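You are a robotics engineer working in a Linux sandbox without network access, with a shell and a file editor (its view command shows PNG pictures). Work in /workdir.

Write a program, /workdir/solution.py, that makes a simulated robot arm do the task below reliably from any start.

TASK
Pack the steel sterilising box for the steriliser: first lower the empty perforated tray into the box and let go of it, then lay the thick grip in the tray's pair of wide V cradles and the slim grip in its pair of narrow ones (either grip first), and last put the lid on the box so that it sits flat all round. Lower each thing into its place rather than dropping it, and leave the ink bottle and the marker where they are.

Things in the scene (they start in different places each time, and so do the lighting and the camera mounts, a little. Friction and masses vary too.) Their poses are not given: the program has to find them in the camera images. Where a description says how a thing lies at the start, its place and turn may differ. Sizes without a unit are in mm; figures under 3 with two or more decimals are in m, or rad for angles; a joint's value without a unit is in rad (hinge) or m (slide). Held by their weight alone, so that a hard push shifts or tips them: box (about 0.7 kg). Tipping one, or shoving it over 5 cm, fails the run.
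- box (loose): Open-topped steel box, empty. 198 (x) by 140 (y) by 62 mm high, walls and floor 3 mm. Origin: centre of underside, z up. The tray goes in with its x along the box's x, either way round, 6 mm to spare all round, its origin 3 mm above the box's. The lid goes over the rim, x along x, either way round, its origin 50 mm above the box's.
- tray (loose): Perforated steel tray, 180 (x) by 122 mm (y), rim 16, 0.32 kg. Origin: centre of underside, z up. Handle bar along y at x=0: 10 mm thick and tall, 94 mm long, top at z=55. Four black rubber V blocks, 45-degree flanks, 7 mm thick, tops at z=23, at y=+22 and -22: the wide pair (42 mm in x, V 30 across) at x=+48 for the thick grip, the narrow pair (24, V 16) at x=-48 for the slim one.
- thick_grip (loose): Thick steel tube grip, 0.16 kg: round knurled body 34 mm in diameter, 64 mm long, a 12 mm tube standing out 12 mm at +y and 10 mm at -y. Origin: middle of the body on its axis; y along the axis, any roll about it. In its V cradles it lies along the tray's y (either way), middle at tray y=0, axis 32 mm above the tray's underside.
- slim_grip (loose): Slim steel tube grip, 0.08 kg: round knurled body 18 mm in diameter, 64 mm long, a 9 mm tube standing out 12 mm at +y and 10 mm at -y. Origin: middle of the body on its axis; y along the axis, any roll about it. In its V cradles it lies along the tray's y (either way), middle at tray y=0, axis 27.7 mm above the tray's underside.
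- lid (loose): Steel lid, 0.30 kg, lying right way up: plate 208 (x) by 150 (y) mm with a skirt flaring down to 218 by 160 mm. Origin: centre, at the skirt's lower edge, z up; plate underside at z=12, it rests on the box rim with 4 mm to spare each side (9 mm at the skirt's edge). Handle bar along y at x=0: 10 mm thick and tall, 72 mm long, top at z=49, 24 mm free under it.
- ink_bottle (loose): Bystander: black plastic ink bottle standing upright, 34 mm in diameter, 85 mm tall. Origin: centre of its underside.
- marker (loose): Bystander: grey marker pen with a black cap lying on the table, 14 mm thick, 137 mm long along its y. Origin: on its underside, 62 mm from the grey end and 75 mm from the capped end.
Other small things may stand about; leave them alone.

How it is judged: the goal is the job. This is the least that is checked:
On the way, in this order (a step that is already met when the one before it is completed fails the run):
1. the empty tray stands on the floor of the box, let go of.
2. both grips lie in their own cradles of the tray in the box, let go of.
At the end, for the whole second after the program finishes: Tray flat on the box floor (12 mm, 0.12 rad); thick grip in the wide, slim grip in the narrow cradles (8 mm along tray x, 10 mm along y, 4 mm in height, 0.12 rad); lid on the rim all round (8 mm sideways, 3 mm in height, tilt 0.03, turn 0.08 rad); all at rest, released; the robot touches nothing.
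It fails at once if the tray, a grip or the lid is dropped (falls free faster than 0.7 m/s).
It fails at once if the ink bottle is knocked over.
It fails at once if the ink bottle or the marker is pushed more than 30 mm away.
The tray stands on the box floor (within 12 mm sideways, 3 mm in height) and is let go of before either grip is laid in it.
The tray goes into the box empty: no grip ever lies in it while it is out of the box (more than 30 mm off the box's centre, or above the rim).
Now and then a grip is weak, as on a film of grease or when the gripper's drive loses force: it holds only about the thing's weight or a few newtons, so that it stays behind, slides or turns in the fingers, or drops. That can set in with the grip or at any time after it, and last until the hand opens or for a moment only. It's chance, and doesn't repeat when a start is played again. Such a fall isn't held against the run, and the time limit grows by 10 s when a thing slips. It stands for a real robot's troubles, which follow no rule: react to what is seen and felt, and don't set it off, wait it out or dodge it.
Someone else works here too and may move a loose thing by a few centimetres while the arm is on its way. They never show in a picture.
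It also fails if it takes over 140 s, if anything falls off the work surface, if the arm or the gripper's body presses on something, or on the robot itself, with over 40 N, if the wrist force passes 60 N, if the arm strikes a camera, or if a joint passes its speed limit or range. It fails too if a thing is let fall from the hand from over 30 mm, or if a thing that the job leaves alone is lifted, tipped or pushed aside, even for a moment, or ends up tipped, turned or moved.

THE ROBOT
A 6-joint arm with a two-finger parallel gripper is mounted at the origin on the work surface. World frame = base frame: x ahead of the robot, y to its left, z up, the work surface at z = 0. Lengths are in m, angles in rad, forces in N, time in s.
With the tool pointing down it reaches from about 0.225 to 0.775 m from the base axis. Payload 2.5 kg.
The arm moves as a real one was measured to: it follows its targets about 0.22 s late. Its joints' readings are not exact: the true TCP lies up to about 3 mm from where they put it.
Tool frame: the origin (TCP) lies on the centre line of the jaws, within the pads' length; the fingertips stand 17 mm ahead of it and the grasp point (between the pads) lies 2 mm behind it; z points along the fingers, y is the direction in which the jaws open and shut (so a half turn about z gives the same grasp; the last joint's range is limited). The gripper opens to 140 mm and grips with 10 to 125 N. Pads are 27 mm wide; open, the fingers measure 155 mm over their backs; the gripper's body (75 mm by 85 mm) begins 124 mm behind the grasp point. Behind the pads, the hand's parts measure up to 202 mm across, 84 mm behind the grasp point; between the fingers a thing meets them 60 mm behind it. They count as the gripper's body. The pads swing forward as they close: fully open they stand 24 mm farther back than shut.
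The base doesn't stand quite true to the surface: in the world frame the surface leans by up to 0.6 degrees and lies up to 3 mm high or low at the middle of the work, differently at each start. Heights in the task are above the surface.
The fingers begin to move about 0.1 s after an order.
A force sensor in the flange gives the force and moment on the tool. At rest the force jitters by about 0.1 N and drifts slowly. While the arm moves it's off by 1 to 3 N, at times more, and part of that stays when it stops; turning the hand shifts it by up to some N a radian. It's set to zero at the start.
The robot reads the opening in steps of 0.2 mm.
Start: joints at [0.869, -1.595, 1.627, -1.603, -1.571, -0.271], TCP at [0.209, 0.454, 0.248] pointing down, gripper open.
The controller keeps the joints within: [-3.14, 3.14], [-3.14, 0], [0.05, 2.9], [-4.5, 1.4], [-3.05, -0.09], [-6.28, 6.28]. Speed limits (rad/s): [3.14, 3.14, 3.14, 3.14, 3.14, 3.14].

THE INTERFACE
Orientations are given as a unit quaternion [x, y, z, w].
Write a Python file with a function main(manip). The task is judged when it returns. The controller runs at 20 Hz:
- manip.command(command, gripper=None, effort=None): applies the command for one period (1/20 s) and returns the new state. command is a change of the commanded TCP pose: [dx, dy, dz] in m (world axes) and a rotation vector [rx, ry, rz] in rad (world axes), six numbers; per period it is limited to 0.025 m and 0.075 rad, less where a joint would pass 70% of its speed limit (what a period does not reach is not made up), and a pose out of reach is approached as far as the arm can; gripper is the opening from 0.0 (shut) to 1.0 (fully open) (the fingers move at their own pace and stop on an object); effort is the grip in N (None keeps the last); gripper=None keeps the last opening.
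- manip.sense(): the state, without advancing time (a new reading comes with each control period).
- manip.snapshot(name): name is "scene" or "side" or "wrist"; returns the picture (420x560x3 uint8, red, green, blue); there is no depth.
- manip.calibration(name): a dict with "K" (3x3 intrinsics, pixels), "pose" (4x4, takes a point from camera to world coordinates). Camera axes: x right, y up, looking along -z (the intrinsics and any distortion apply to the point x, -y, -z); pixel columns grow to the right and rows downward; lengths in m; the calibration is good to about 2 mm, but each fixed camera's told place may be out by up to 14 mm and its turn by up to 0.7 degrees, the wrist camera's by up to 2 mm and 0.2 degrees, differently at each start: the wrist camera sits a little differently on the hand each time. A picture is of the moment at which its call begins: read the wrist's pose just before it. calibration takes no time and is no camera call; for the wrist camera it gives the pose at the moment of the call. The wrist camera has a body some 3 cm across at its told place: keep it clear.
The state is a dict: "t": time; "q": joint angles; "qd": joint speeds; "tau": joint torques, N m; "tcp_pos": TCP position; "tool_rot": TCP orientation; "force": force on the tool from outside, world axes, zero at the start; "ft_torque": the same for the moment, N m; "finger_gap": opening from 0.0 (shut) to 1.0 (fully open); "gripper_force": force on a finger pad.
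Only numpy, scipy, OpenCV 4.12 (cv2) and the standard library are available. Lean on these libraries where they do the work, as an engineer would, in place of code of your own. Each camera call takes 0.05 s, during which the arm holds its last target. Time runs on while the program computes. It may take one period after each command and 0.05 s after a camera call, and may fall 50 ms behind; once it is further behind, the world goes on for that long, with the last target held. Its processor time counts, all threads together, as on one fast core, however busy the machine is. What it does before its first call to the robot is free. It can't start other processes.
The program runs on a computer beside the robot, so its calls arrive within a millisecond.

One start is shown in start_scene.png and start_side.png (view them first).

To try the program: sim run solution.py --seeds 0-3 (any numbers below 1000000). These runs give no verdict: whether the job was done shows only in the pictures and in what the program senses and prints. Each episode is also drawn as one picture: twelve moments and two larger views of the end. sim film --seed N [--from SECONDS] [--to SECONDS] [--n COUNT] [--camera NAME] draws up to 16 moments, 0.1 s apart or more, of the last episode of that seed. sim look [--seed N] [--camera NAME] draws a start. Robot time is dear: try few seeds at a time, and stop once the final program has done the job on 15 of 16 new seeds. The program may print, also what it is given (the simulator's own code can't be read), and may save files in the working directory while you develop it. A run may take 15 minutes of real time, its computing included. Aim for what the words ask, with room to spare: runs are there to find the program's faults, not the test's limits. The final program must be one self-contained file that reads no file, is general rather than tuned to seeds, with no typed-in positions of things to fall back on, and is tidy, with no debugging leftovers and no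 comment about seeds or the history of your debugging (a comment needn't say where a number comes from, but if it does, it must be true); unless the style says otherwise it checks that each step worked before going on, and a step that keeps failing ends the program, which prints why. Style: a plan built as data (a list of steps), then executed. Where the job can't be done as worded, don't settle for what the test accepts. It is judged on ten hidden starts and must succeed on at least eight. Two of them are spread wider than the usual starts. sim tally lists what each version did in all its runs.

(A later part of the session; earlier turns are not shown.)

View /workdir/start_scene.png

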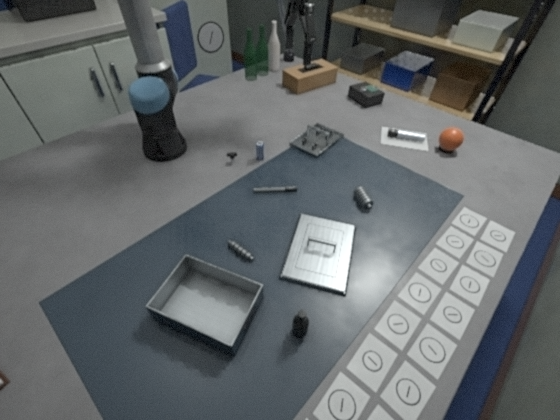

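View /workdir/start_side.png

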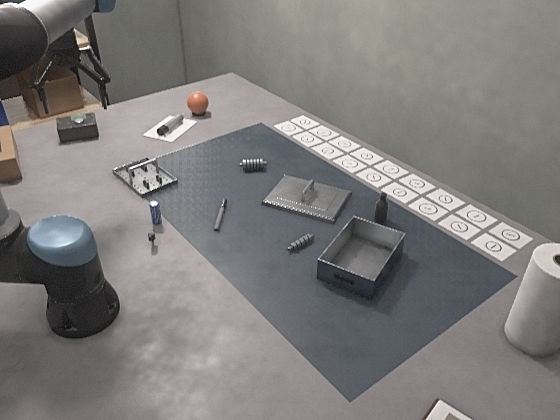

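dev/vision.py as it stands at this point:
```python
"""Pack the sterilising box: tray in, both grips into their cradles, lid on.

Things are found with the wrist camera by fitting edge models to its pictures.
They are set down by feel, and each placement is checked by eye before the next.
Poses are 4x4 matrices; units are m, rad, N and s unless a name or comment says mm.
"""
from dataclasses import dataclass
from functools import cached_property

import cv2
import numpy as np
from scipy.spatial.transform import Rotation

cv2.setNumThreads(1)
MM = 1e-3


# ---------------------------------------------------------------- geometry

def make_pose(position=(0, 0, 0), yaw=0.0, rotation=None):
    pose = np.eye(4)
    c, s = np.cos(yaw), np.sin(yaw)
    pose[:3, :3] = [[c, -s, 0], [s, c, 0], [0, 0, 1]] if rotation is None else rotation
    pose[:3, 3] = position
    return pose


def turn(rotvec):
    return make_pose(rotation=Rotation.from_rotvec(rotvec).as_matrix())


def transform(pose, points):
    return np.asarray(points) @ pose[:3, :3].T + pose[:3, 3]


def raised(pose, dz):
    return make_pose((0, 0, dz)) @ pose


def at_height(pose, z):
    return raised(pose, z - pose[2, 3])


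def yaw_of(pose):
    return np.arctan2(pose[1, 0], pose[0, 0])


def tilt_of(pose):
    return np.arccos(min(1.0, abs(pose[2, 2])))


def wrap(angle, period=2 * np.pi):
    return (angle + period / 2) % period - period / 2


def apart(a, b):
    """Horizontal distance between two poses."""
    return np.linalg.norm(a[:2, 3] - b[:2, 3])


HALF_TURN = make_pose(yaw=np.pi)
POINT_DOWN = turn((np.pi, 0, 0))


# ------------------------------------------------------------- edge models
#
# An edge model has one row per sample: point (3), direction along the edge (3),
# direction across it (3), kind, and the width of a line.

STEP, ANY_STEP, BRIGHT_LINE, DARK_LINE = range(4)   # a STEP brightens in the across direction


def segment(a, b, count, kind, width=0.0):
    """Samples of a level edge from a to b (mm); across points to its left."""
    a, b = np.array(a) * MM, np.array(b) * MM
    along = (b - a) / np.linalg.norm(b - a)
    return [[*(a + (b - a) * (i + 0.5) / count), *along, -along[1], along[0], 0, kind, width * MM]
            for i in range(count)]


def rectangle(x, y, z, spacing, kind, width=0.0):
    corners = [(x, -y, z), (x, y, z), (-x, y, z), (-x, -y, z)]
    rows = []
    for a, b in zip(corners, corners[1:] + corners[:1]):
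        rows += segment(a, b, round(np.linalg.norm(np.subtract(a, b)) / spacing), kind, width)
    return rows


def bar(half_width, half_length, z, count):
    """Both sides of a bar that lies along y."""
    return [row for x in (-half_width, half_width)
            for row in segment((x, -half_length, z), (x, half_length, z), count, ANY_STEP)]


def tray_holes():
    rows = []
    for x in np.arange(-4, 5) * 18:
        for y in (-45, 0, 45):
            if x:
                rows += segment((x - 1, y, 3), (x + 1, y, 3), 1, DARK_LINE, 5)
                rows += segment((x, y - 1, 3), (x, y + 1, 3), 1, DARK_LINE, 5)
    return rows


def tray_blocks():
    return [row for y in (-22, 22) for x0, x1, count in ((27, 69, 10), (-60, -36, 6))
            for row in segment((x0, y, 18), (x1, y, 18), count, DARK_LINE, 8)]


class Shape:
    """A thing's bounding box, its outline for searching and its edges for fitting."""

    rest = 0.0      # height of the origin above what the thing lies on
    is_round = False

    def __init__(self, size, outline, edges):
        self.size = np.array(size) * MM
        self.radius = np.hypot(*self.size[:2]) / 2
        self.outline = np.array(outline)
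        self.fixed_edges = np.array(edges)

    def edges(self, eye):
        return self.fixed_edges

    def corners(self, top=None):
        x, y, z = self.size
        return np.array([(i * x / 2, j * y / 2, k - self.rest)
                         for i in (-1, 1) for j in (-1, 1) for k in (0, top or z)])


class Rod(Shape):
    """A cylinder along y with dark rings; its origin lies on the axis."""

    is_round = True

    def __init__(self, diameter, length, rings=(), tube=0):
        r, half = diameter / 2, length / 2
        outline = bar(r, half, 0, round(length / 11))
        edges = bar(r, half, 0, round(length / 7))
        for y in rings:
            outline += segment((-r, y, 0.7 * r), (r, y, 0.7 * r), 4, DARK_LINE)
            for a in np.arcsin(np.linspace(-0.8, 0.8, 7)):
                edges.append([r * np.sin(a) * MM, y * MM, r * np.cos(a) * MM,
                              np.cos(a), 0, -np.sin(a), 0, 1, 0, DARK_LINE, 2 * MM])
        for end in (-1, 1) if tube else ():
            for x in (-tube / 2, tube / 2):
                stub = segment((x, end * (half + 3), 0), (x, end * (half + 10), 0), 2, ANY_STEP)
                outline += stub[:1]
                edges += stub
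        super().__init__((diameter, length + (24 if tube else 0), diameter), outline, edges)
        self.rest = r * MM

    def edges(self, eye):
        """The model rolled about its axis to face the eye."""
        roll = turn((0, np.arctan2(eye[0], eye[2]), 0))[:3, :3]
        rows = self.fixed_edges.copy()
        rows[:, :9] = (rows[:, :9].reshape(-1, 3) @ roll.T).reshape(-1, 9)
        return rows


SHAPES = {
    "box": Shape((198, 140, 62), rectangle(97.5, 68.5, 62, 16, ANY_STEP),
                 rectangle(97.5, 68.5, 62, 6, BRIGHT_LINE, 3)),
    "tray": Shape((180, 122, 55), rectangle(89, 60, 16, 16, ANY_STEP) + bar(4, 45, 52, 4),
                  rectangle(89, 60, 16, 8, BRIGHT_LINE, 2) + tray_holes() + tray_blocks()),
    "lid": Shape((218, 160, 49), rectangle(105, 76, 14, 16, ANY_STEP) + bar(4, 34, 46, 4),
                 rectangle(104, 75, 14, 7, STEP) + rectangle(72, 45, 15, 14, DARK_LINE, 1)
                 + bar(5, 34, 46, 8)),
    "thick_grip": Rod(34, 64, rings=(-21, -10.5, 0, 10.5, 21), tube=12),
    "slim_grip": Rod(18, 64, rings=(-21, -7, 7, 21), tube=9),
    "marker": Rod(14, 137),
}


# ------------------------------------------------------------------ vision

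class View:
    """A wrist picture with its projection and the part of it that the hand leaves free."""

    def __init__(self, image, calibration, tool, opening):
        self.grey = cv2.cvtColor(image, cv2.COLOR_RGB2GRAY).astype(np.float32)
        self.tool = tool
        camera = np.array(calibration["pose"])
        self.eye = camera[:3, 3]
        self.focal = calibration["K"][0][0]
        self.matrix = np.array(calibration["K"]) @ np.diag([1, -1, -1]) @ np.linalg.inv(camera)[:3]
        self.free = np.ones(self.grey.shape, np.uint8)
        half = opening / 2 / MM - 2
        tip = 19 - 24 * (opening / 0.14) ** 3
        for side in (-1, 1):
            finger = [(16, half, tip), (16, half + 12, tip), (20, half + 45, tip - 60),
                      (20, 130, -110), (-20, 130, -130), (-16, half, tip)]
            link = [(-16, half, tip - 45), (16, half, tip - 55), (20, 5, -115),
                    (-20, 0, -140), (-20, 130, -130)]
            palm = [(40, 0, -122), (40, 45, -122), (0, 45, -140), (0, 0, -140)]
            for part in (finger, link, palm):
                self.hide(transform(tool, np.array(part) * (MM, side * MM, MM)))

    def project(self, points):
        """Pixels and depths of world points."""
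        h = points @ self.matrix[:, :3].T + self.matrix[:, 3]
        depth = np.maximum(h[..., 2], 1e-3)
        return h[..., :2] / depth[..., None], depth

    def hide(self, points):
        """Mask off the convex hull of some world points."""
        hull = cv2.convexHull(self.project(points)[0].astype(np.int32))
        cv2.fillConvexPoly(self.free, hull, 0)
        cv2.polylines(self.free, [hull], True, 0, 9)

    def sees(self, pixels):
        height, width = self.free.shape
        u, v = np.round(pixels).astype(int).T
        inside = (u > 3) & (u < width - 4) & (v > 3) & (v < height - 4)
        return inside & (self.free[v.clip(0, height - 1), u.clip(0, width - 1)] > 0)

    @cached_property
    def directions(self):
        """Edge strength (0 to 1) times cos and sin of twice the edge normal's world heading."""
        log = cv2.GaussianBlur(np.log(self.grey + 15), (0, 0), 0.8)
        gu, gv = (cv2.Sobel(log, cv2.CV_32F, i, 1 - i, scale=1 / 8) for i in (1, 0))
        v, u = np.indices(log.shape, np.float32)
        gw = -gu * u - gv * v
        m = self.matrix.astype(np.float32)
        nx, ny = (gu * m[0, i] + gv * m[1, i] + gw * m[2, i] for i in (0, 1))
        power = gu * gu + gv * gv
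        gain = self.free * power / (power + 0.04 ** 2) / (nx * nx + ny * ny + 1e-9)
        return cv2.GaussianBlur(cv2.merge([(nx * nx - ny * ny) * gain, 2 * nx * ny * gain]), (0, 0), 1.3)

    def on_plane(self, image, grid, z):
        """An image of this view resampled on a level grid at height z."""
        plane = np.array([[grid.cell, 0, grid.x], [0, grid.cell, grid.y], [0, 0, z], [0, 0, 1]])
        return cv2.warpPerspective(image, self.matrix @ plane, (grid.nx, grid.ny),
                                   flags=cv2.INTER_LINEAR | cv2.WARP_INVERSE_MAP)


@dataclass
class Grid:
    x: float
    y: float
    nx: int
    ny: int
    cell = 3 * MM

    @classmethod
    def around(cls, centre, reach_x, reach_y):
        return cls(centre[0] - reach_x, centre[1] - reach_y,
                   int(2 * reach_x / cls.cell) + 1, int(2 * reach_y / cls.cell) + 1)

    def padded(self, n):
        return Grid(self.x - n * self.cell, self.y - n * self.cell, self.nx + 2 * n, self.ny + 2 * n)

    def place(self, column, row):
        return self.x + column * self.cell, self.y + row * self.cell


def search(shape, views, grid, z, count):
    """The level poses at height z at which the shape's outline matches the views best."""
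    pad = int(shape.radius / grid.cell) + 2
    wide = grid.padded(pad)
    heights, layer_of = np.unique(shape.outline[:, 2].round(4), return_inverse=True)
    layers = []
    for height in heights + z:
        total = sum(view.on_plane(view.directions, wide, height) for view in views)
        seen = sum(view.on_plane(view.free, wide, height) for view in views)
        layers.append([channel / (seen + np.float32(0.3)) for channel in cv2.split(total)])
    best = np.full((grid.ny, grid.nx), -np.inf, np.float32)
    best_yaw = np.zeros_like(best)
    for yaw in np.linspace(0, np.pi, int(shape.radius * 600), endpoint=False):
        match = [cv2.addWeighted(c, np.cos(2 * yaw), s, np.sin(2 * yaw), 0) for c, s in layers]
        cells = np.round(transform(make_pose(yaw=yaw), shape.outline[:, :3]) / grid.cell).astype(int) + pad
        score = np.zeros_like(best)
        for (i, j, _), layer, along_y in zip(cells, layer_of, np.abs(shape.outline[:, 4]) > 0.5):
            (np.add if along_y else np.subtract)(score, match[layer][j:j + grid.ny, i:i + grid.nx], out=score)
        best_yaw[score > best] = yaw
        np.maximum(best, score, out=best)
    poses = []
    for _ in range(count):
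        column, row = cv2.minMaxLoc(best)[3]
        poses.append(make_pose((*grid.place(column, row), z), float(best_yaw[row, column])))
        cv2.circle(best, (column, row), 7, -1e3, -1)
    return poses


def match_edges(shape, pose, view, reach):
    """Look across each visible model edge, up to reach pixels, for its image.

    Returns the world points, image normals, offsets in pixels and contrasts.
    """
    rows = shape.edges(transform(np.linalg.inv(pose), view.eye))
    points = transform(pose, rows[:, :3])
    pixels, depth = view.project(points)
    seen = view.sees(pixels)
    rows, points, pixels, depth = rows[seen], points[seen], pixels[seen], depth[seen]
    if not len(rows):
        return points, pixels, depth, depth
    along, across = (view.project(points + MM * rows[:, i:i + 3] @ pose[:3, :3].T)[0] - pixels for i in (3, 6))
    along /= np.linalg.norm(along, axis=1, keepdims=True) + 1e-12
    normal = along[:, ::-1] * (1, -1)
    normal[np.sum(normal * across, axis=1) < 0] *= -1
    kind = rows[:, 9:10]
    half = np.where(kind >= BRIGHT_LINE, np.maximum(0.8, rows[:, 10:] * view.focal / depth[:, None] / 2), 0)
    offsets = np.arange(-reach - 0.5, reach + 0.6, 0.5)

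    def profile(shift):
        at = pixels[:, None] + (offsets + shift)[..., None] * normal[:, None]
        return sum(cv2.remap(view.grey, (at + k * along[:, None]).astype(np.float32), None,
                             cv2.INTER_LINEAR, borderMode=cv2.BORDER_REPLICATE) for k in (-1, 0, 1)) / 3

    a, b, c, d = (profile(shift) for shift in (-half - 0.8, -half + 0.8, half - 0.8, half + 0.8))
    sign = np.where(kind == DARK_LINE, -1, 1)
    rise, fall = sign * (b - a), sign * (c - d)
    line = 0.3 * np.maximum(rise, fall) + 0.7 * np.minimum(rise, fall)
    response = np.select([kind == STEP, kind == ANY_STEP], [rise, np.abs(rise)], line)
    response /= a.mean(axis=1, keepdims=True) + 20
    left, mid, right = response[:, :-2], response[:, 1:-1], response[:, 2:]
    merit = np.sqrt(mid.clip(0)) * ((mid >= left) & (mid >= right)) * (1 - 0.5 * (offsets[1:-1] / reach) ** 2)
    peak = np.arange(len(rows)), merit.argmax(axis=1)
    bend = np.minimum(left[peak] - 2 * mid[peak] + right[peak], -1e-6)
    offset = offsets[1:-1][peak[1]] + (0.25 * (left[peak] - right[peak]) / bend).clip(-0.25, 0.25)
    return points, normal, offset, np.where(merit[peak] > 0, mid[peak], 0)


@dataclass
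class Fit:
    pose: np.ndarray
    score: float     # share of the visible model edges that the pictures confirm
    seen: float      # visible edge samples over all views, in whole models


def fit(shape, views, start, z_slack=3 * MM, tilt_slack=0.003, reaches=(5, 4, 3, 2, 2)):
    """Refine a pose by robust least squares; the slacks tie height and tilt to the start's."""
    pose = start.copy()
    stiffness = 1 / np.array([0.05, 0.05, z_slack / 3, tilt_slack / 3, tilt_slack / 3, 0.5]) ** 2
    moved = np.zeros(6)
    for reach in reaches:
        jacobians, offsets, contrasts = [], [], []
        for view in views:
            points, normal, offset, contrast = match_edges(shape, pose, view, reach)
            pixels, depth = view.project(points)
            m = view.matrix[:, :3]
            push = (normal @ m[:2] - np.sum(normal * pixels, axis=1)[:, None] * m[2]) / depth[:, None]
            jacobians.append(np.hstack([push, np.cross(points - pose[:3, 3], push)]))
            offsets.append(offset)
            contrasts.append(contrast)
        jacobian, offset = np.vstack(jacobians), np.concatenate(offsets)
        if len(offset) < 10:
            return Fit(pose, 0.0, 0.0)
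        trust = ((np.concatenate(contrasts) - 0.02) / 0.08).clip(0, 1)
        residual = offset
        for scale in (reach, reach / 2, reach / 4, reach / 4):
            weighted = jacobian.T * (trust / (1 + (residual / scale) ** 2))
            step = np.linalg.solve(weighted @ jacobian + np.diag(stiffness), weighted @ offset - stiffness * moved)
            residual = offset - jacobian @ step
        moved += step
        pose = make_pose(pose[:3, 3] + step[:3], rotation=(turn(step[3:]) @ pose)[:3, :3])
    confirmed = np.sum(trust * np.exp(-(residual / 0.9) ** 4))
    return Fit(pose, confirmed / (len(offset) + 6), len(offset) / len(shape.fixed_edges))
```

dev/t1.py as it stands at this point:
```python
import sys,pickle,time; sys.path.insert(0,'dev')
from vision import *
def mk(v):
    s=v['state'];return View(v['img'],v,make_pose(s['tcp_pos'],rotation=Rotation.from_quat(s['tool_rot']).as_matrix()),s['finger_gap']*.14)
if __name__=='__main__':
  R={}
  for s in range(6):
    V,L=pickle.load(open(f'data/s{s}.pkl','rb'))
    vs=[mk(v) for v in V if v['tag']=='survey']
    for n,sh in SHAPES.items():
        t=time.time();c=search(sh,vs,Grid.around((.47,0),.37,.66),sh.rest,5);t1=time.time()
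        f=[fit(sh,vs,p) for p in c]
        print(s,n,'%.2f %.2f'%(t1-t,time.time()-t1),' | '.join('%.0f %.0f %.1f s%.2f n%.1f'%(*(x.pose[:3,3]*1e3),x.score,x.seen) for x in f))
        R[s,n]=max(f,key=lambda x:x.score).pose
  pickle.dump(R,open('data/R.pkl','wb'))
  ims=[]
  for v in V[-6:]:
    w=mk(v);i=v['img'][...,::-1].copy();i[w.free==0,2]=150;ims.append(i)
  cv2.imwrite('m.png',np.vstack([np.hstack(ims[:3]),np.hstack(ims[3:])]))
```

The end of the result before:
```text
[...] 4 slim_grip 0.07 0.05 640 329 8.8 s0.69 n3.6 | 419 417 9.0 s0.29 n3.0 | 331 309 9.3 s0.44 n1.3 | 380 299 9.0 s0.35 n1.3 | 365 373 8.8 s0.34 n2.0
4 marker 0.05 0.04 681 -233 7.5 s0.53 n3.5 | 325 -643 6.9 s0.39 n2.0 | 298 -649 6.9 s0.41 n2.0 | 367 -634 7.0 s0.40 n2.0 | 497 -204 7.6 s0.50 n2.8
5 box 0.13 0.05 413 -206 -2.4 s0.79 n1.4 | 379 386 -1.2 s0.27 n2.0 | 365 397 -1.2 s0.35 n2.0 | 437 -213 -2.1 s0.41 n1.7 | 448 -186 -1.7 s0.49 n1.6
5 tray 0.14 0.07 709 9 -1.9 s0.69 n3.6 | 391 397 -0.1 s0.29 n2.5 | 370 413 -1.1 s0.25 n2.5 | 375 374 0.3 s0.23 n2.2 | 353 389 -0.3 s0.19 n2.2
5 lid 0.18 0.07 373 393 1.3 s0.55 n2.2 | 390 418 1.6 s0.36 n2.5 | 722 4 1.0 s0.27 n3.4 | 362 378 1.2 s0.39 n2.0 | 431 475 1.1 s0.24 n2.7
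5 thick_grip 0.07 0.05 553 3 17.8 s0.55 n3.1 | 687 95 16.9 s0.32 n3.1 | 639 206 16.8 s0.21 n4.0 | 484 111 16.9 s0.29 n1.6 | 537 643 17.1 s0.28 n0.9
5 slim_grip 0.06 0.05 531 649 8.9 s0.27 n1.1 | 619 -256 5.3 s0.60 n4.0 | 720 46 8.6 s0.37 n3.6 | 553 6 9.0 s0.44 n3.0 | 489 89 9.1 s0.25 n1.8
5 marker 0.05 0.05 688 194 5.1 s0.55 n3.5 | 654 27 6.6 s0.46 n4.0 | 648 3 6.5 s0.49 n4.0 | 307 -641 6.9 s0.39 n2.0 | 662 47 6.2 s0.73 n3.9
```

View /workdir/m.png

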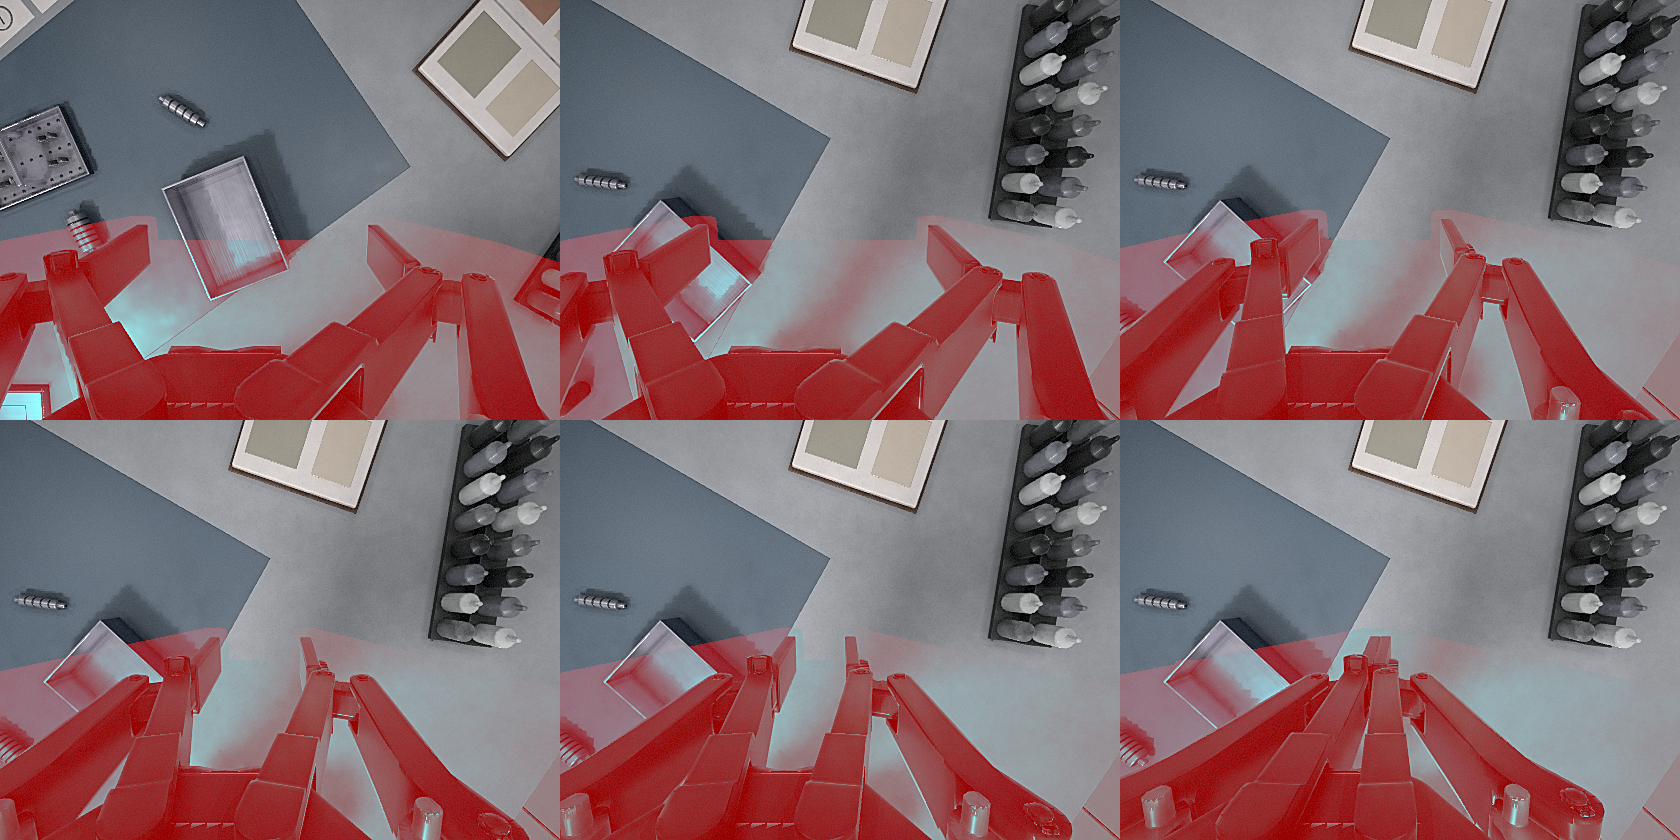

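```bash
cd /workdir; python3 - <<'E'
s=open('dev/vision.py').read()
a=s.index("            finger = [");b=s.index("            for part in (finger")
s=s[:a]+"""            finger = [(14, half, tip), (14, half + 10, tip), (15, half + 45, tip - 70),
                      (15, 130, -110), (-20, 130, -130), (-15, half, tip - 65), (-15, half, tip)]
            link = [(-15, half, tip - 60), (15, half + 6, tip - 68), (12, 10, -122),
                    (-20, 0, -140), (-20, 130, -130)]
            palm = [(9, 0, -122), (9, 45, -122), (-20, 45, -140), (-20, 0, -140)]
"""+s[b:]
open('dev/vision.py','w').write(s)
E
OMP_NUM_THREADS=1 python3 dev/t1.py | grep grip
cat > dev/t2.py <<'E'
from t1 import *
R=pickle.load(open('data/R.pkl','rb'))
out=[]
for n,z,res in (('tray',3,.4),('tray',20,.4),('lid',14,.4),('thick_grip',16,.2),('slim_grip',8.5,.2),('box',62,.4)):
    acc=0;cnt=0
    for s in range(6):
        V,L=pickle.load(open(f'data/s{s}.pkl','rb'))
        a=0;c=0
        for v in V:
            if v['tag']!='survey':continue
            w=mk(v);H=w.matrix@R[s,n]@np.array([[res*MM,0,-300*res*MM],[0,res*MM,-250*res*MM],[0,0,z*MM],[0,0,1]])
            f=lambda i:cv2.warpPerspective(i,H,(601,501),flags=cv2.INTER_CUBIC|cv2.WARP_INVERSE_MAP)
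            m=f(w.free).astype(float);a=a+f(w.grey)*m;c=c+m
        if n=='tray':
            i=a/(c+1e-6)
            if i[185:205,370:470].mean()+i[295:315,370:470].mean()>i[185:205,130:230].mean()+i[295:315,130:230].mean():a=a[::-1,::-1];c=c[::-1,::-1]
        acc=acc+a;cnt=cnt+c
    out.append((acc/(cnt+1e-6)).clip(0,255).astype(np.uint8))
cv2.imwrite('m2.png',np.vstack([np.hstack(out[:3]),np.hstack(out[3:])]))
E
python3 dev/t2.py
```

View /workdir/m.png

View /workdir/m2.png

```text
0 thick_grip 0.07 0.05 420 -194 16.2 s0.74 n2.0 | 534 646 17.0 s0.31 n0.9 | 491 290 16.9 s0.26 n3.3 | 367 413 17.1 s0.26 n2.5 | 429 470 16.6 s0.22 n3.0
0 slim_grip 0.06 0.04 527 650 8.9 s0.32 n1.3 | 455 79 9.9 s0.64 n2.0 | 418 -195 9.1 s0.49 n2.0 | 492 348 8.6 s0.32 n3.5 | 526 605 8.8 s0.20 n2.1
1 thick_grip 0.07 0.05 675 -247 18.3 s0.74 n3.4 | 533 646 17.0 s0.20 n0.9 | 604 -384 17.2 s0.30 n3.2 | 629 -263 16.9 s0.24 n4.0 | 557 -386 16.8 s0.23 n3.4
1 slim_grip 0.06 0.05 526 647 9.0 s0.23 n1.4 | 674 -259 8.8 s0.44 n3.9 | 426 -661 9.0 s0.22 n2.0 | 583 -256 9.5 s0.23 n4.0 | 437 -629 8.7 s0.20 n2.0
2 thick_grip 0.07 0.05 457 404 17.1 s0.38 n3.0 | 591 141 18.5 s0.58 n4.1 | 447 442 16.4 s0.35 n3.0 | 462 -97 16.9 s0.26 n1.7 | 536 642 16.9 s0.26 n0.9
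2 slim_grip 0.06 0.05 639 -200 9.7 s0.56 n3.9 | 530 650 9.0 s0.31 n1.1 | 502 633 9.1 s0.33 n1.8 | 465 396 9.2 s0.38 n3.0 | 484 466 9.1 s0.29 n3.0
3 thick_grip 0.07 0.04 421 149 17.0 s0.81 n1.7 | 442 -217 16.6 s0.31 n2.0 | 375 -372 17.2 s0.30 n2.7 | 530 648 16.9 s0.26 n0.9 | 484 -289 17.9 s0.30 n3.7
3 slim_grip 0.06 0.04 593 257 9.7 s0.63 n4.0 | 413 146 9.1 s0.56 n1.7 | 531 655 9.0 s0.25 n0.9 | 511 634 8.9 s0.34 n1.6 | 470 -245 8.9 s0.37 n2.9
4 thick_grip 0.07 0.05 544 100 16.9 s0.75 n3.1 | 369 375 16.9 s0.27 n2.2 | 702 -188 16.9 s0.25 n3.0 | 550 120 16.6 s0.48 n3.2 | 457 422 16.7 s0.32 n3.0
4 slim_grip 0.06 0.05 640 329 8.8 s0.69 n3.6 | 419 417 9.0 s0.29 n3.0 | 380 299 9.0 s0.33 n1.5 | 424 294 8.7 s0.30 n2.7 | 440 -660 9.1 s0.21 n2.0
5 thick_grip 0.07 0.05 553 3 17.7 s0.57 n3.5 | 687 95 16.9 s0.32 n3.1 | 639 206 16.8 s0.21 n4.0 | 324 -217 16.9 s0.25 n2.4 | 537 643 17.1 s0.28 n0.9
5 slim_grip 0.07 0.05 531 649 8.9 s0.27 n1.1 | 619 -256 5.3 s0.60 n4.0 | 720 46 8.6 s0.37 n3.6 | 317 -252 9.1 s0.43 n2.1 | 491 90 9.1 s0.28 n2.0
```

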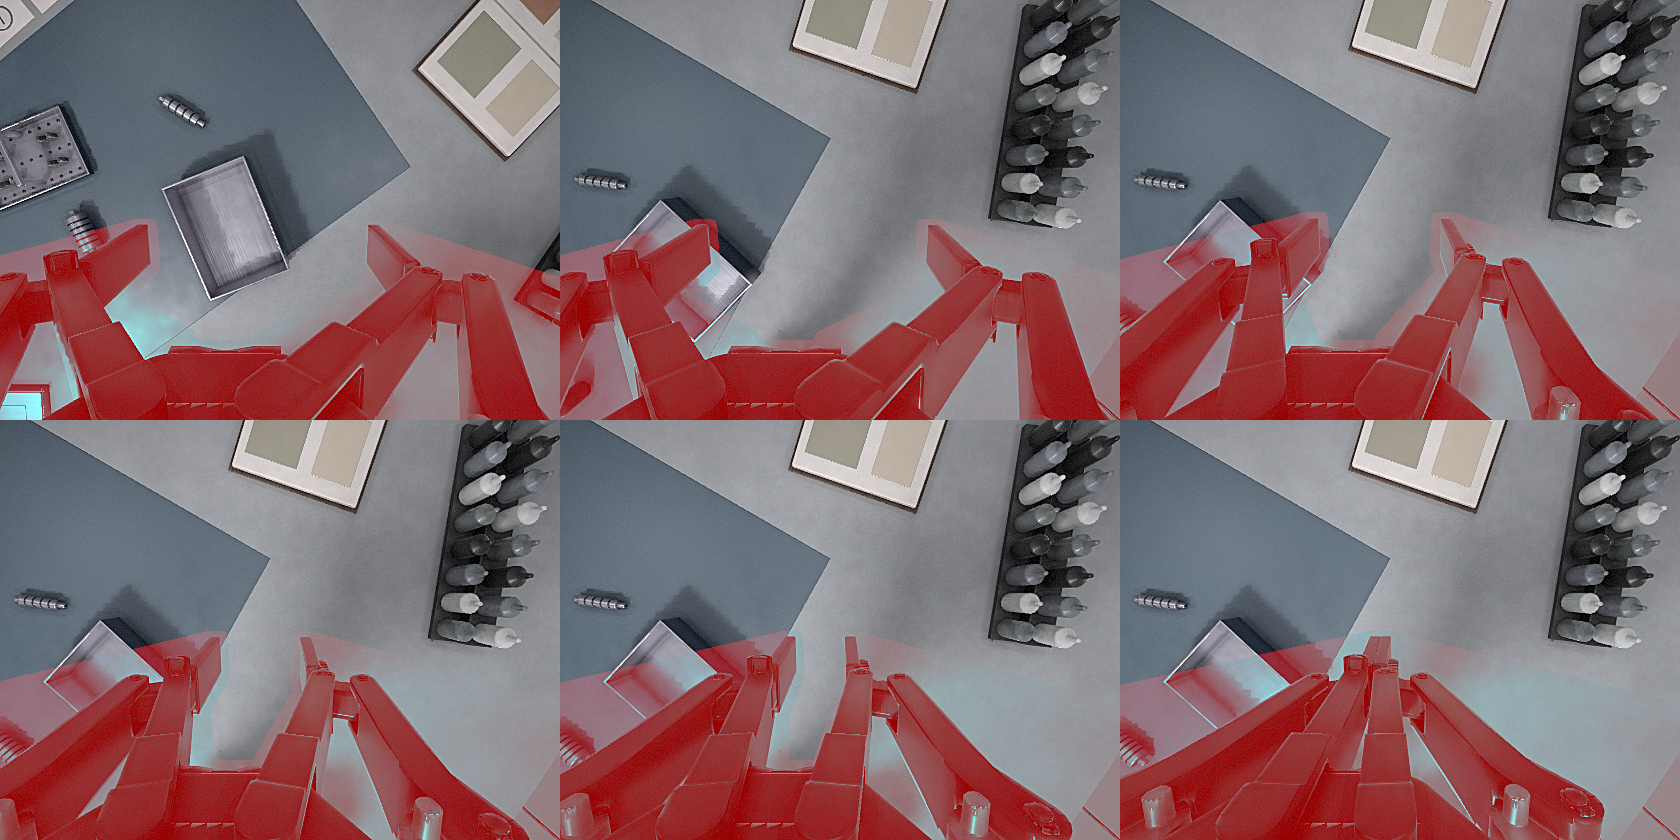

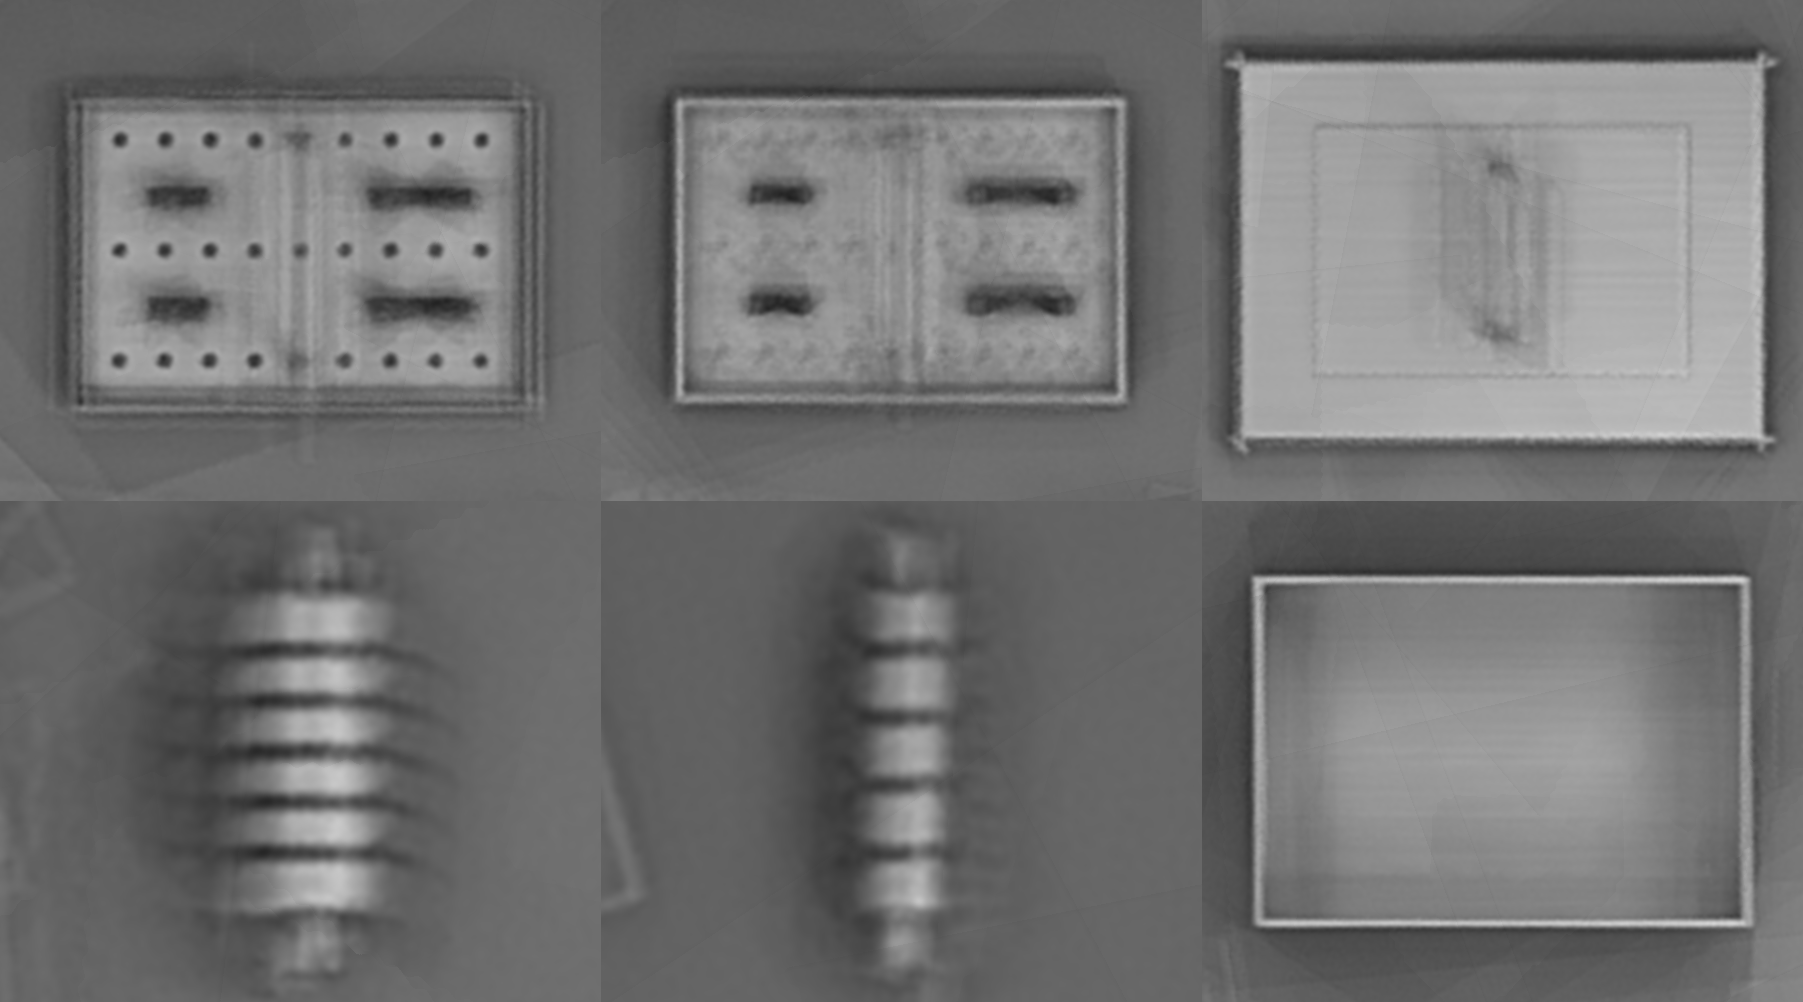

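```bash
cd /workdir; python3 - <<'E'
s=open('dev/vision.py').read()
s=s.replace("for y in (-45, 0, 45)","for y in (-44, 0, 44)").replace("y, 3), (x + 1, y, 3)","y, 2), (x + 1, y, 2)").replace("y - 1, 3), (x, y + 1, 3)","y - 1, 2), (x, y + 1, 2)")
s=s.replace("rectangle(72, 45, 15","rectangle(75, 50, 14.5").replace("(-21, -10.5, 0, 10.5, 21)","(-20, -10, 0, 10, 20)").replace("(-21, -7, 7, 21)","(-20, -6.7, 6.7, 20)")
a=s.index("class Rod(");b=s.index("    def edges(self, eye):\n        \"\"\"The model rolled")
s=s[:a]+'''class Rod(Shape):
    """A cylinder along y with its origin on the axis."""

    is_round = True

    def __init__(self, diameter, length, outline, edges):
        super().__init__((diameter, length, diameter), outline, edges)
        self.rest = diameter / 2 * MM

'''+s[b:]
s=s.replace('''SHAPES = {''','''def grip_shape(diameter, tube, rings):
    """A tube grip, told by the dark rings that cross its body and stop at its sides."""
    r = diameter / 2
    outline = bar(r + 7, 25, 0, 9)
    for y in np.linspace(-21, 21, 9):
        outline += segment((-0.8 * r, y, 0.8 * r), (0.8 * r, y, 0.8 * r), 3, DARK_LINE)
    edges = bar(r, 32, 0, 9)
    for a in np.arcsin(np.linspace(-0.8, 0.8, 7)):
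        x, z = r * np.sin(a) * MM, r * np.cos(a) * MM
        along = np.cos(a), 0, -np.sin(a)
        edges += [[x, y * MM, z, *along, 0, 1, 0, DARK_LINE, 2 * MM] for y in rings]
        edges += [[x, end * 32 * MM, z, *along, 0, -end, 0, STEP, 0] for end in (-1, 1)]
    for end in (-1, 1):
        for x in (-tube / 2, tube / 2):
            edges += segment((x, end * 35, 0), (x, end * 42, 0), 2, ANY_STEP)
    return Rod(diameter, 88, outline, edges)


SHAPES = {''')
a=s.index('    "thick_grip": Rod');b=s.index("}\n\n\n# ------------------------------------------------------------------ vision")
s=s[:a]+'''    "thick_grip": grip_shape(34, 12, rings=(-20, -10, 0, 10, 20)),
    "slim_grip": grip_shape(18, 9, rings=(-20, -6.7, 6.7, 20)),
    "marker": Rod(14, 137, bar(7, 68, 0, 12),
                  bar(7, 68, 0, 12) + segment((0, -68, 0), (0, 68, 0), 16, BRIGHT_LINE, 12)),
'''+s[b:]
# rotations in the thing's own axes
s=s.replace("def fit(shape, views, start, z_slack=3 * MM, tilt_slack=0.003,","def fit(shape, views, start, z_slack=3 * MM, tilt_slack=(0, 0),")
s=s.replace('''    """Refine a pose by robust least squares; the slacks tie height and tilt to the start's."""''','''    """Refine a pose by robust least squares.

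    The slacks say how far the height, and the tilts about the thing's own x and y, may be off.
    """''')
s=s.replace("np.array([0.05, 0.05, z_slack / 3, tilt_slack / 3, tilt_slack / 3, 0.5]) ** 2","(np.array([0.15, 0.15, z_slack, *tilt_slack, 1.5]) / 3 + 1e-5) ** 2")
s=s.replace("np.cross(points - pose[:3, 3], push)]","np.cross(points - pose[:3, 3], push) @ pose[:3, :3]]")
s=s.replace("make_pose(pose[:3, 3] + step[:3], rotation=(turn(step[3:]) @ pose)[:3, :3])","make_pose(step[:3]) @ pose @ turn(step[3:])")
s+='''

def wide_side_evidence(tray, views):
    """Positive if the long V blocks show on the +x side of this tray pose."""
    tips = [row for y in (-22, 22) for x in (28, 62)
            for row in segment((x, y, 16), (x + 6, y, 16), 2, DARK_LINE, 8)]
    probe = Shape((0, 0, 0), tips, tips)
    evidence = 0.0
    for view in views:
        this_side, other_side = (match_edges(probe, pose, view, 2)[3] for pose in (tray, tray @ HALF_TURN))
        if min(len(this_side), len(other_side)) >= 4:
            evidence += this_side.mean() - other_side.mean()
    return evidence


def gap_to(shape, pose, points):
    """Horizontal distance from points (x, y) to a thing's footprint, negative inside it."""
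    local = (np.asarray(points) - pose[:2, 3]) @ make_pose(yaw=yaw_of(pose))[:2, :2]
    excess = np.abs(local) - shape.size[:2] / 2
    return np.linalg.norm(excess.clip(0), axis=-1) + excess.max(axis=-1).clip(None, 0)


def find_bottle(views, grid, allowed):
    """The spot above which a column is darker than its surroundings in every view."""
    total, seen = 0.0, 2.0
    for view in views:
        free = view.free.astype(np.float32)
        around = cv2.blur(view.grey * free, (71, 71)) / (cv2.blur(free, (71, 71)) + 1e-3)
        dark = free * (1 - cv2.blur(view.grey, (9, 9)) / (around + 1))
        for z in (0.01, 0.03, 0.05, 0.07):
            total = total + view.on_plane(dark, grid, z)
            seen = seen + view.on_plane(free, grid, z)
    return np.array(grid.place(*cv2.minMaxLoc(total / seen * allowed)[3]))
'''
s=s.replace('''        return self.x + column * self.cell, self.y + row * self.cell
''','''        return self.x + column * self.cell, self.y + row * self.cell

    def points(self):
        return np.dstack(self.place(*np.meshgrid(np.arange(self.nx), np.arange(self.ny))))
''')
s=s.replace("def search(shape, views, grid, z, count):","def search(shape, views, grid, z, count, allowed=None):").replace("    poses = []\n","    if allowed is not None:\n        best[~allowed] = -1e3\n    poses = []\n")
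open('dev/vision.py','w').write(s)
E
cat > dev/t3.py <<'E'
from t1 import *
for s in range(6):
    V,L=pickle.load(open(f'data/s{s}.pkl','rb'))
    vs=[mk(v) for v in V if v['tag']=='survey']
    g=Grid.around((.47,0),.37,.66);P=g.points();r=np.linalg.norm(P,axis=2);al=(r>.25)&(r<.82)
    for n,sh in SHAPES.items():
        c=search(sh,vs,g,sh.rest,5,al)
        f=[fit(sh,vs,p,.008) for p in c]
        print(s,n,' | '.join('%.0f %.0f %.1f s%.2f n%.1f'%(*(x.pose[:3,3]*1e3),x.score,x.seen) for x in f))
        b=max(f,key=lambda x:x.score).pose
        al&=gap_to(sh,b,P)>.008
        if n=='tray':print([round(wide_side_evidence(b,[v]),2) for v in vs])
    print(find_bottle(vs,g,al))
E
OMP_NUM_THREADS=1 python3 dev/t3.py
```

```text
0 box 494 -360 2.5 s0.79 n3.0 | 474 -347 2.5 s0.63 n2.7 | 483 -378 0.1 s0.29 n3.1 | 529 -382 2.5 s0.48 n3.2 | 515 -328 -1.6 s0.24 n3.1
0 tray 458 384 7.3 s0.73 n3.1 | 604 -113 2.4 s0.28 n3.7 | 628 -100 1.9 s0.29 n3.8 | 613 -74 1.4 s0.28 n3.8 | 590 -88 1.5 s0.25 n3.7
[np.float64(-0.04), np.float64(-0.12), np.float64(-0.33), 0.0, 0.0, 0.0]
0 lid 609 -94 4.2 s0.67 n3.5 | 624 -120 3.9 s0.45 n3.5 | 594 -68 3.8 s0.43 n3.4 | 632 -80 4.2 s0.36 n3.7 | 586 -108 5.7 s0.42 n3.4
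0 thick_grip 420 -193 13.9 s0.78 n2.0 | 424 -626 16.1 s0.17 n2.0 | 441 -196 15.2 s0.38 n2.0 | 672 304 15.5 s0.16 n3.8 | 387 -384 19.6 s0.16 n3.0
0 slim_grip 373 -640 9.7 s0.19 n2.0 | 398 -634 9.7 s0.19 n2.0 | 422 -630 7.4 s0.15 n2.0 | 286 180 7.3 s0.28 n2.0 | 678 309 7.8 s0.20 n3.9
0 marker 693 258 11.1 s0.59 n3.6 | 292 -647 8.1 s0.52 n2.0 | 322 -641 8.2 s0.48 n2.0 | 349 -635 8.1 s0.48 n2.0 | 370 -631 7.9 s0.46 n2.0
[ 0.715 -0.249]
1 box 496 407 1.5 s0.89 n3.0 | 471 392 1.6 s0.57 n2.8 | 511 383 0.8 s0.32 n3.1 | 519 422 1.4 s0.51 n3.0 | 704 -34 -14.1 s0.31 n3.1
1 tray 561 -342 1.6 s0.76 n3.7 | 708 -59 -1.1 s0.28 n3.6 | 696 -36 0.7 s0.27 n3.7 | 731 -48 -0.1 s0.24 n3.4 | 719 -24 1.2 s0.25 n3.5
[0.0, 0.0, 0.0, np.float64(-0.19), np.float64(-0.17), np.float64(-0.23)]
1 lid 713 -42 2.0 s0.75 n3.3 | 686 -55 2.8 s0.47 n3.6 | 701 -18 2.4 s0.40 n3.5 | 740 -28 2.5 s0.49 n3.0 | 726 -66 -0.5 s0.43 n3.2
1 thick_grip 674 -247 19.1 s0.79 n3.4 | 681 -267 18.4 s0.39 n3.5 | 668 -228 19.2 s0.45 n3.4 | 425 -626 16.3 s0.16 n2.0 | 389 433 16.9 s0.13 n3.0
1 slim_grip 462 -101 10.0 s0.24 n2.0 | 711 243 11.6 s0.17 n3.3 | 386 -638 9.4 s0.17 n2.0 | 357 -644 9.6 s0.18 n2.0 | 448 -86 10.7 s0.21 n1.9
1 marker 673 207 9.8 s0.58 n3.7 | 658 192 9.5 s0.51 n3.9 | 687 223 9.8 s0.54 n3.6 | 364 -629 7.0 s0.23 n2.0 | 337 -635 6.8 s0.24 n2.0
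[0.472 0.3  ]
2 box 705 -11 -0.3 s0.75 n3.0 | 348 -444 -10.2 s0.50 n2.4 | 682 1 -0.8 s0.53 n3.2 | 361 -435 -8.8 s0.45 n2.5 | 384 -419 -8.3 s0.42 n2.6
2 tray 462 449 3.0 s0.76 n3.0 | 375 -444 -1.4 s0.31 n2.8 | 360 -423 -1.5 s0.26 n2.6 | 376 421 2.9 s0.41 n2.6 | 354 -459 -2.7 s0.25 n2.8
[np.float64(0.4), np.float64(0.41), np.float64(0.55), 0.0, 0.0, 0.0]
2 lid 357 -441 -0.8 s0.73 n2.6 | 383 -423 1.4 s0.41 n2.7 | 342 -418 -0.5 s0.46 n2.4 | 343 -449 2.9 s0.42 n2.5 | 372 -463 -1.6 s0.43 n2.8
2 thick_grip 580 138 19.0 s0.49 n3.9 | 602 142 16.6 s0.39 n4.1 | 462 -97 16.3 s0.23 n1.7 | 417 -622 15.6 s0.17 n2.0 | 533 606 16.9 s0.19 n1.9
2 slim_grip 639 -200 12.8 s0.66 n3.9 | 394 -634 9.1 s0.18 n2.0 | 366 -640 9.1 s0.17 n2.0 | 417 51 8.7 s0.25 n2.0 | 419 -630 7.2 s0.19 n2.0
2 marker 417 -121 8.1 s0.46 n2.0 | 438 -111 7.4 s0.56 n1.9 | 301 -644 6.9 s0.25 n2.0 | 328 -635 7.0 s0.24 n2.0 | 361 -632 6.7 s0.37 n2.0
[0.418 0.063]
3 box 480 416 -0.9 s0.87 n2.9 | 450 413 -1.9 s0.57 n2.7 | 483 384 2.0 s0.38 n2.9 | 492 417 -1.6 s0.59 n3.0 | 429 410 -2.0 s0.50 n2.6
3 tray 423 -283 -1.3 s0.86 n2.6 | 697 -83 -1.7 s0.24 n3.7 | 688 -56 -3.8 s0.28 n3.8 | 722 -72 0.1 s0.25 n3.4 | 715 -46 -3.6 s0.28 n3.6
[0.0, 0.0, 0.0, 0.0, np.float64(0.33), np.float64(0.59)]
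3 lid 705 -66 1.9 s0.70 n3.4 | 676 -76 2.5 s0.47 n3.7 | 734 -55 2.2 s0.45 n3.1 | 696 -40 2.2 s0.43 n3.5 | 714 -90 0.9 s0.44 n3.4
3 thick_grip 421 149 16.9 s0.82 n1.7 | 366 -378 17.8 s0.26 n2.6 | 292 194 15.7 s0.21 n2.0 | 424 -625 15.1 s0.15 n2.0 | 408 164 16.4 s0.47 n2.0
3 slim_grip 502 639 9.5 s0.17 n1.7 | 394 -635 8.0 s0.17 n2.0 | 370 -640 7.8 s0.17 n2.0 | 439 -133 8.2 s0.22 n2.0 | 740 -195 8.0 s0.17 n3.0
3 marker 708 -230 10.2 s0.57 n3.2 | 313 -638 6.7 s0.24 n2.0 | 339 -334 5.0 s0.37 n2.2 | 727 -220 9.8 s0.50 n3.1 | 343 -632 6.4 s0.25 n2.0
[0.37  0.393]
4 box 643 -42 0.3 s0.75 n3.4 | 624 -32 -0.0 s0.58 n3.2 | 654 -20 3.8 s0.29 n3.3 | 393 -244 -8.9 s0.38 n2.5 | 662 -52 -0.0 s0.51 n3.4
4 tray 410 381 2.3 s0.74 n2.6 | 401 -221 2.3 s0.33 n2.3 | 408 -246 2.2 s0.30 n2.4 | 379 -254 4.1 s0.29 n2.2 | 373 -229 2.8 s0.31 n2.1
[np.float64(0.16), np.float64(0.23), np.float64(0.05), 0.0, 0.0, 0.0]
4 lid 391 -237 5.2 s0.64 n2.3 | 418 -230 5.7 s0.47 n2.5 | 362 -245 5.5 s0.48 n2.2 | 384 -211 3.7 s0.36 n2.1 | 398 -263 3.9 s0.33 n2.4
4 thick_grip 543 100 16.5 s0.76 n3.1 | 553 118 16.9 s0.41 n3.3 | 337 438 18.2 s0.17 n2.3 | 331 415 15.8 s0.12 n2.0 | 535 81 17.0 s0.42 n3.0
4 slim_grip 419 -101 9.2 s0.24 n2.0 | 371 -644 10.4 s0.16 n2.0 | 703 -183 6.0 s0.25 n3.0 | 410 -636 7.6 s0.19 n2.0 | 425 -633 7.6 s0.19 n2.0
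4 marker 683 -229 11.2 s0.50 n3.4 | 325 -643 6.6 s0.23 n2.0 | 298 -649 6.5 s0.24 n2.0 | 367 -634 6.9 s0.24 n2.0 | 347 -639 6.7 s0.22 n2.0
[ 0.418 -0.105]
5 box 412 -206 -3.6 s0.76 n2.4 | 433 -212 -3.8 s0.46 n2.6 | 379 389 -9.3 s0.42 n2.4 | 366 398 -6.2 s0.38 n2.3 | 388 -200 -3.5 s0.51 n2.1
5 tray 709 9 -1.6 s0.67 n3.6 | 375 375 0.5 s0.27 n2.4 | 391 397 -0.3 s0.29 n2.5 | 369 414 -3.9 s0.28 n2.5 | 354 390 -0.2 s0.23 n2.4
[0.0, np.float64(0.04), np.float64(0.28), np.float64(0.33), 0.0, 0.0]
5 lid 372 393 2.1 s0.68 n2.4 | 351 409 1.7 s0.38 n2.3 | 390 418 2.2 s0.44 n2.6 | 355 369 2.1 s0.43 n2.4 | 394 378 1.2 s0.37 n2.5
5 thick_grip 554 9 17.7 s0.72 n3.5 | 575 4 15.1 s0.40 n3.8 | 422 -625 16.5 s0.11 n2.0 | 534 13 14.4 s0.41 n3.0 | 637 205 18.2 s0.18 n4.0
5 slim_grip 490 98 9.8 s0.26 n2.0 | 479 116 9.8 s0.30 n1.5 | 374 -641 6.9 s0.17 n2.0 | 408 -635 5.7 s0.19 n2.0 | 293 176 10.3 s0.25 n2.0
5 marker 688 195 5.7 s0.50 n3.5 | 307 -641 6.1 s0.25 n2.0 | 349 -631 6.7 s0.21 n2.0 | 370 -631 6.2 s0.44 n2.0 | 328 -640 6.2 s0.46 n2.0
[ 0.331 -0.267]
```

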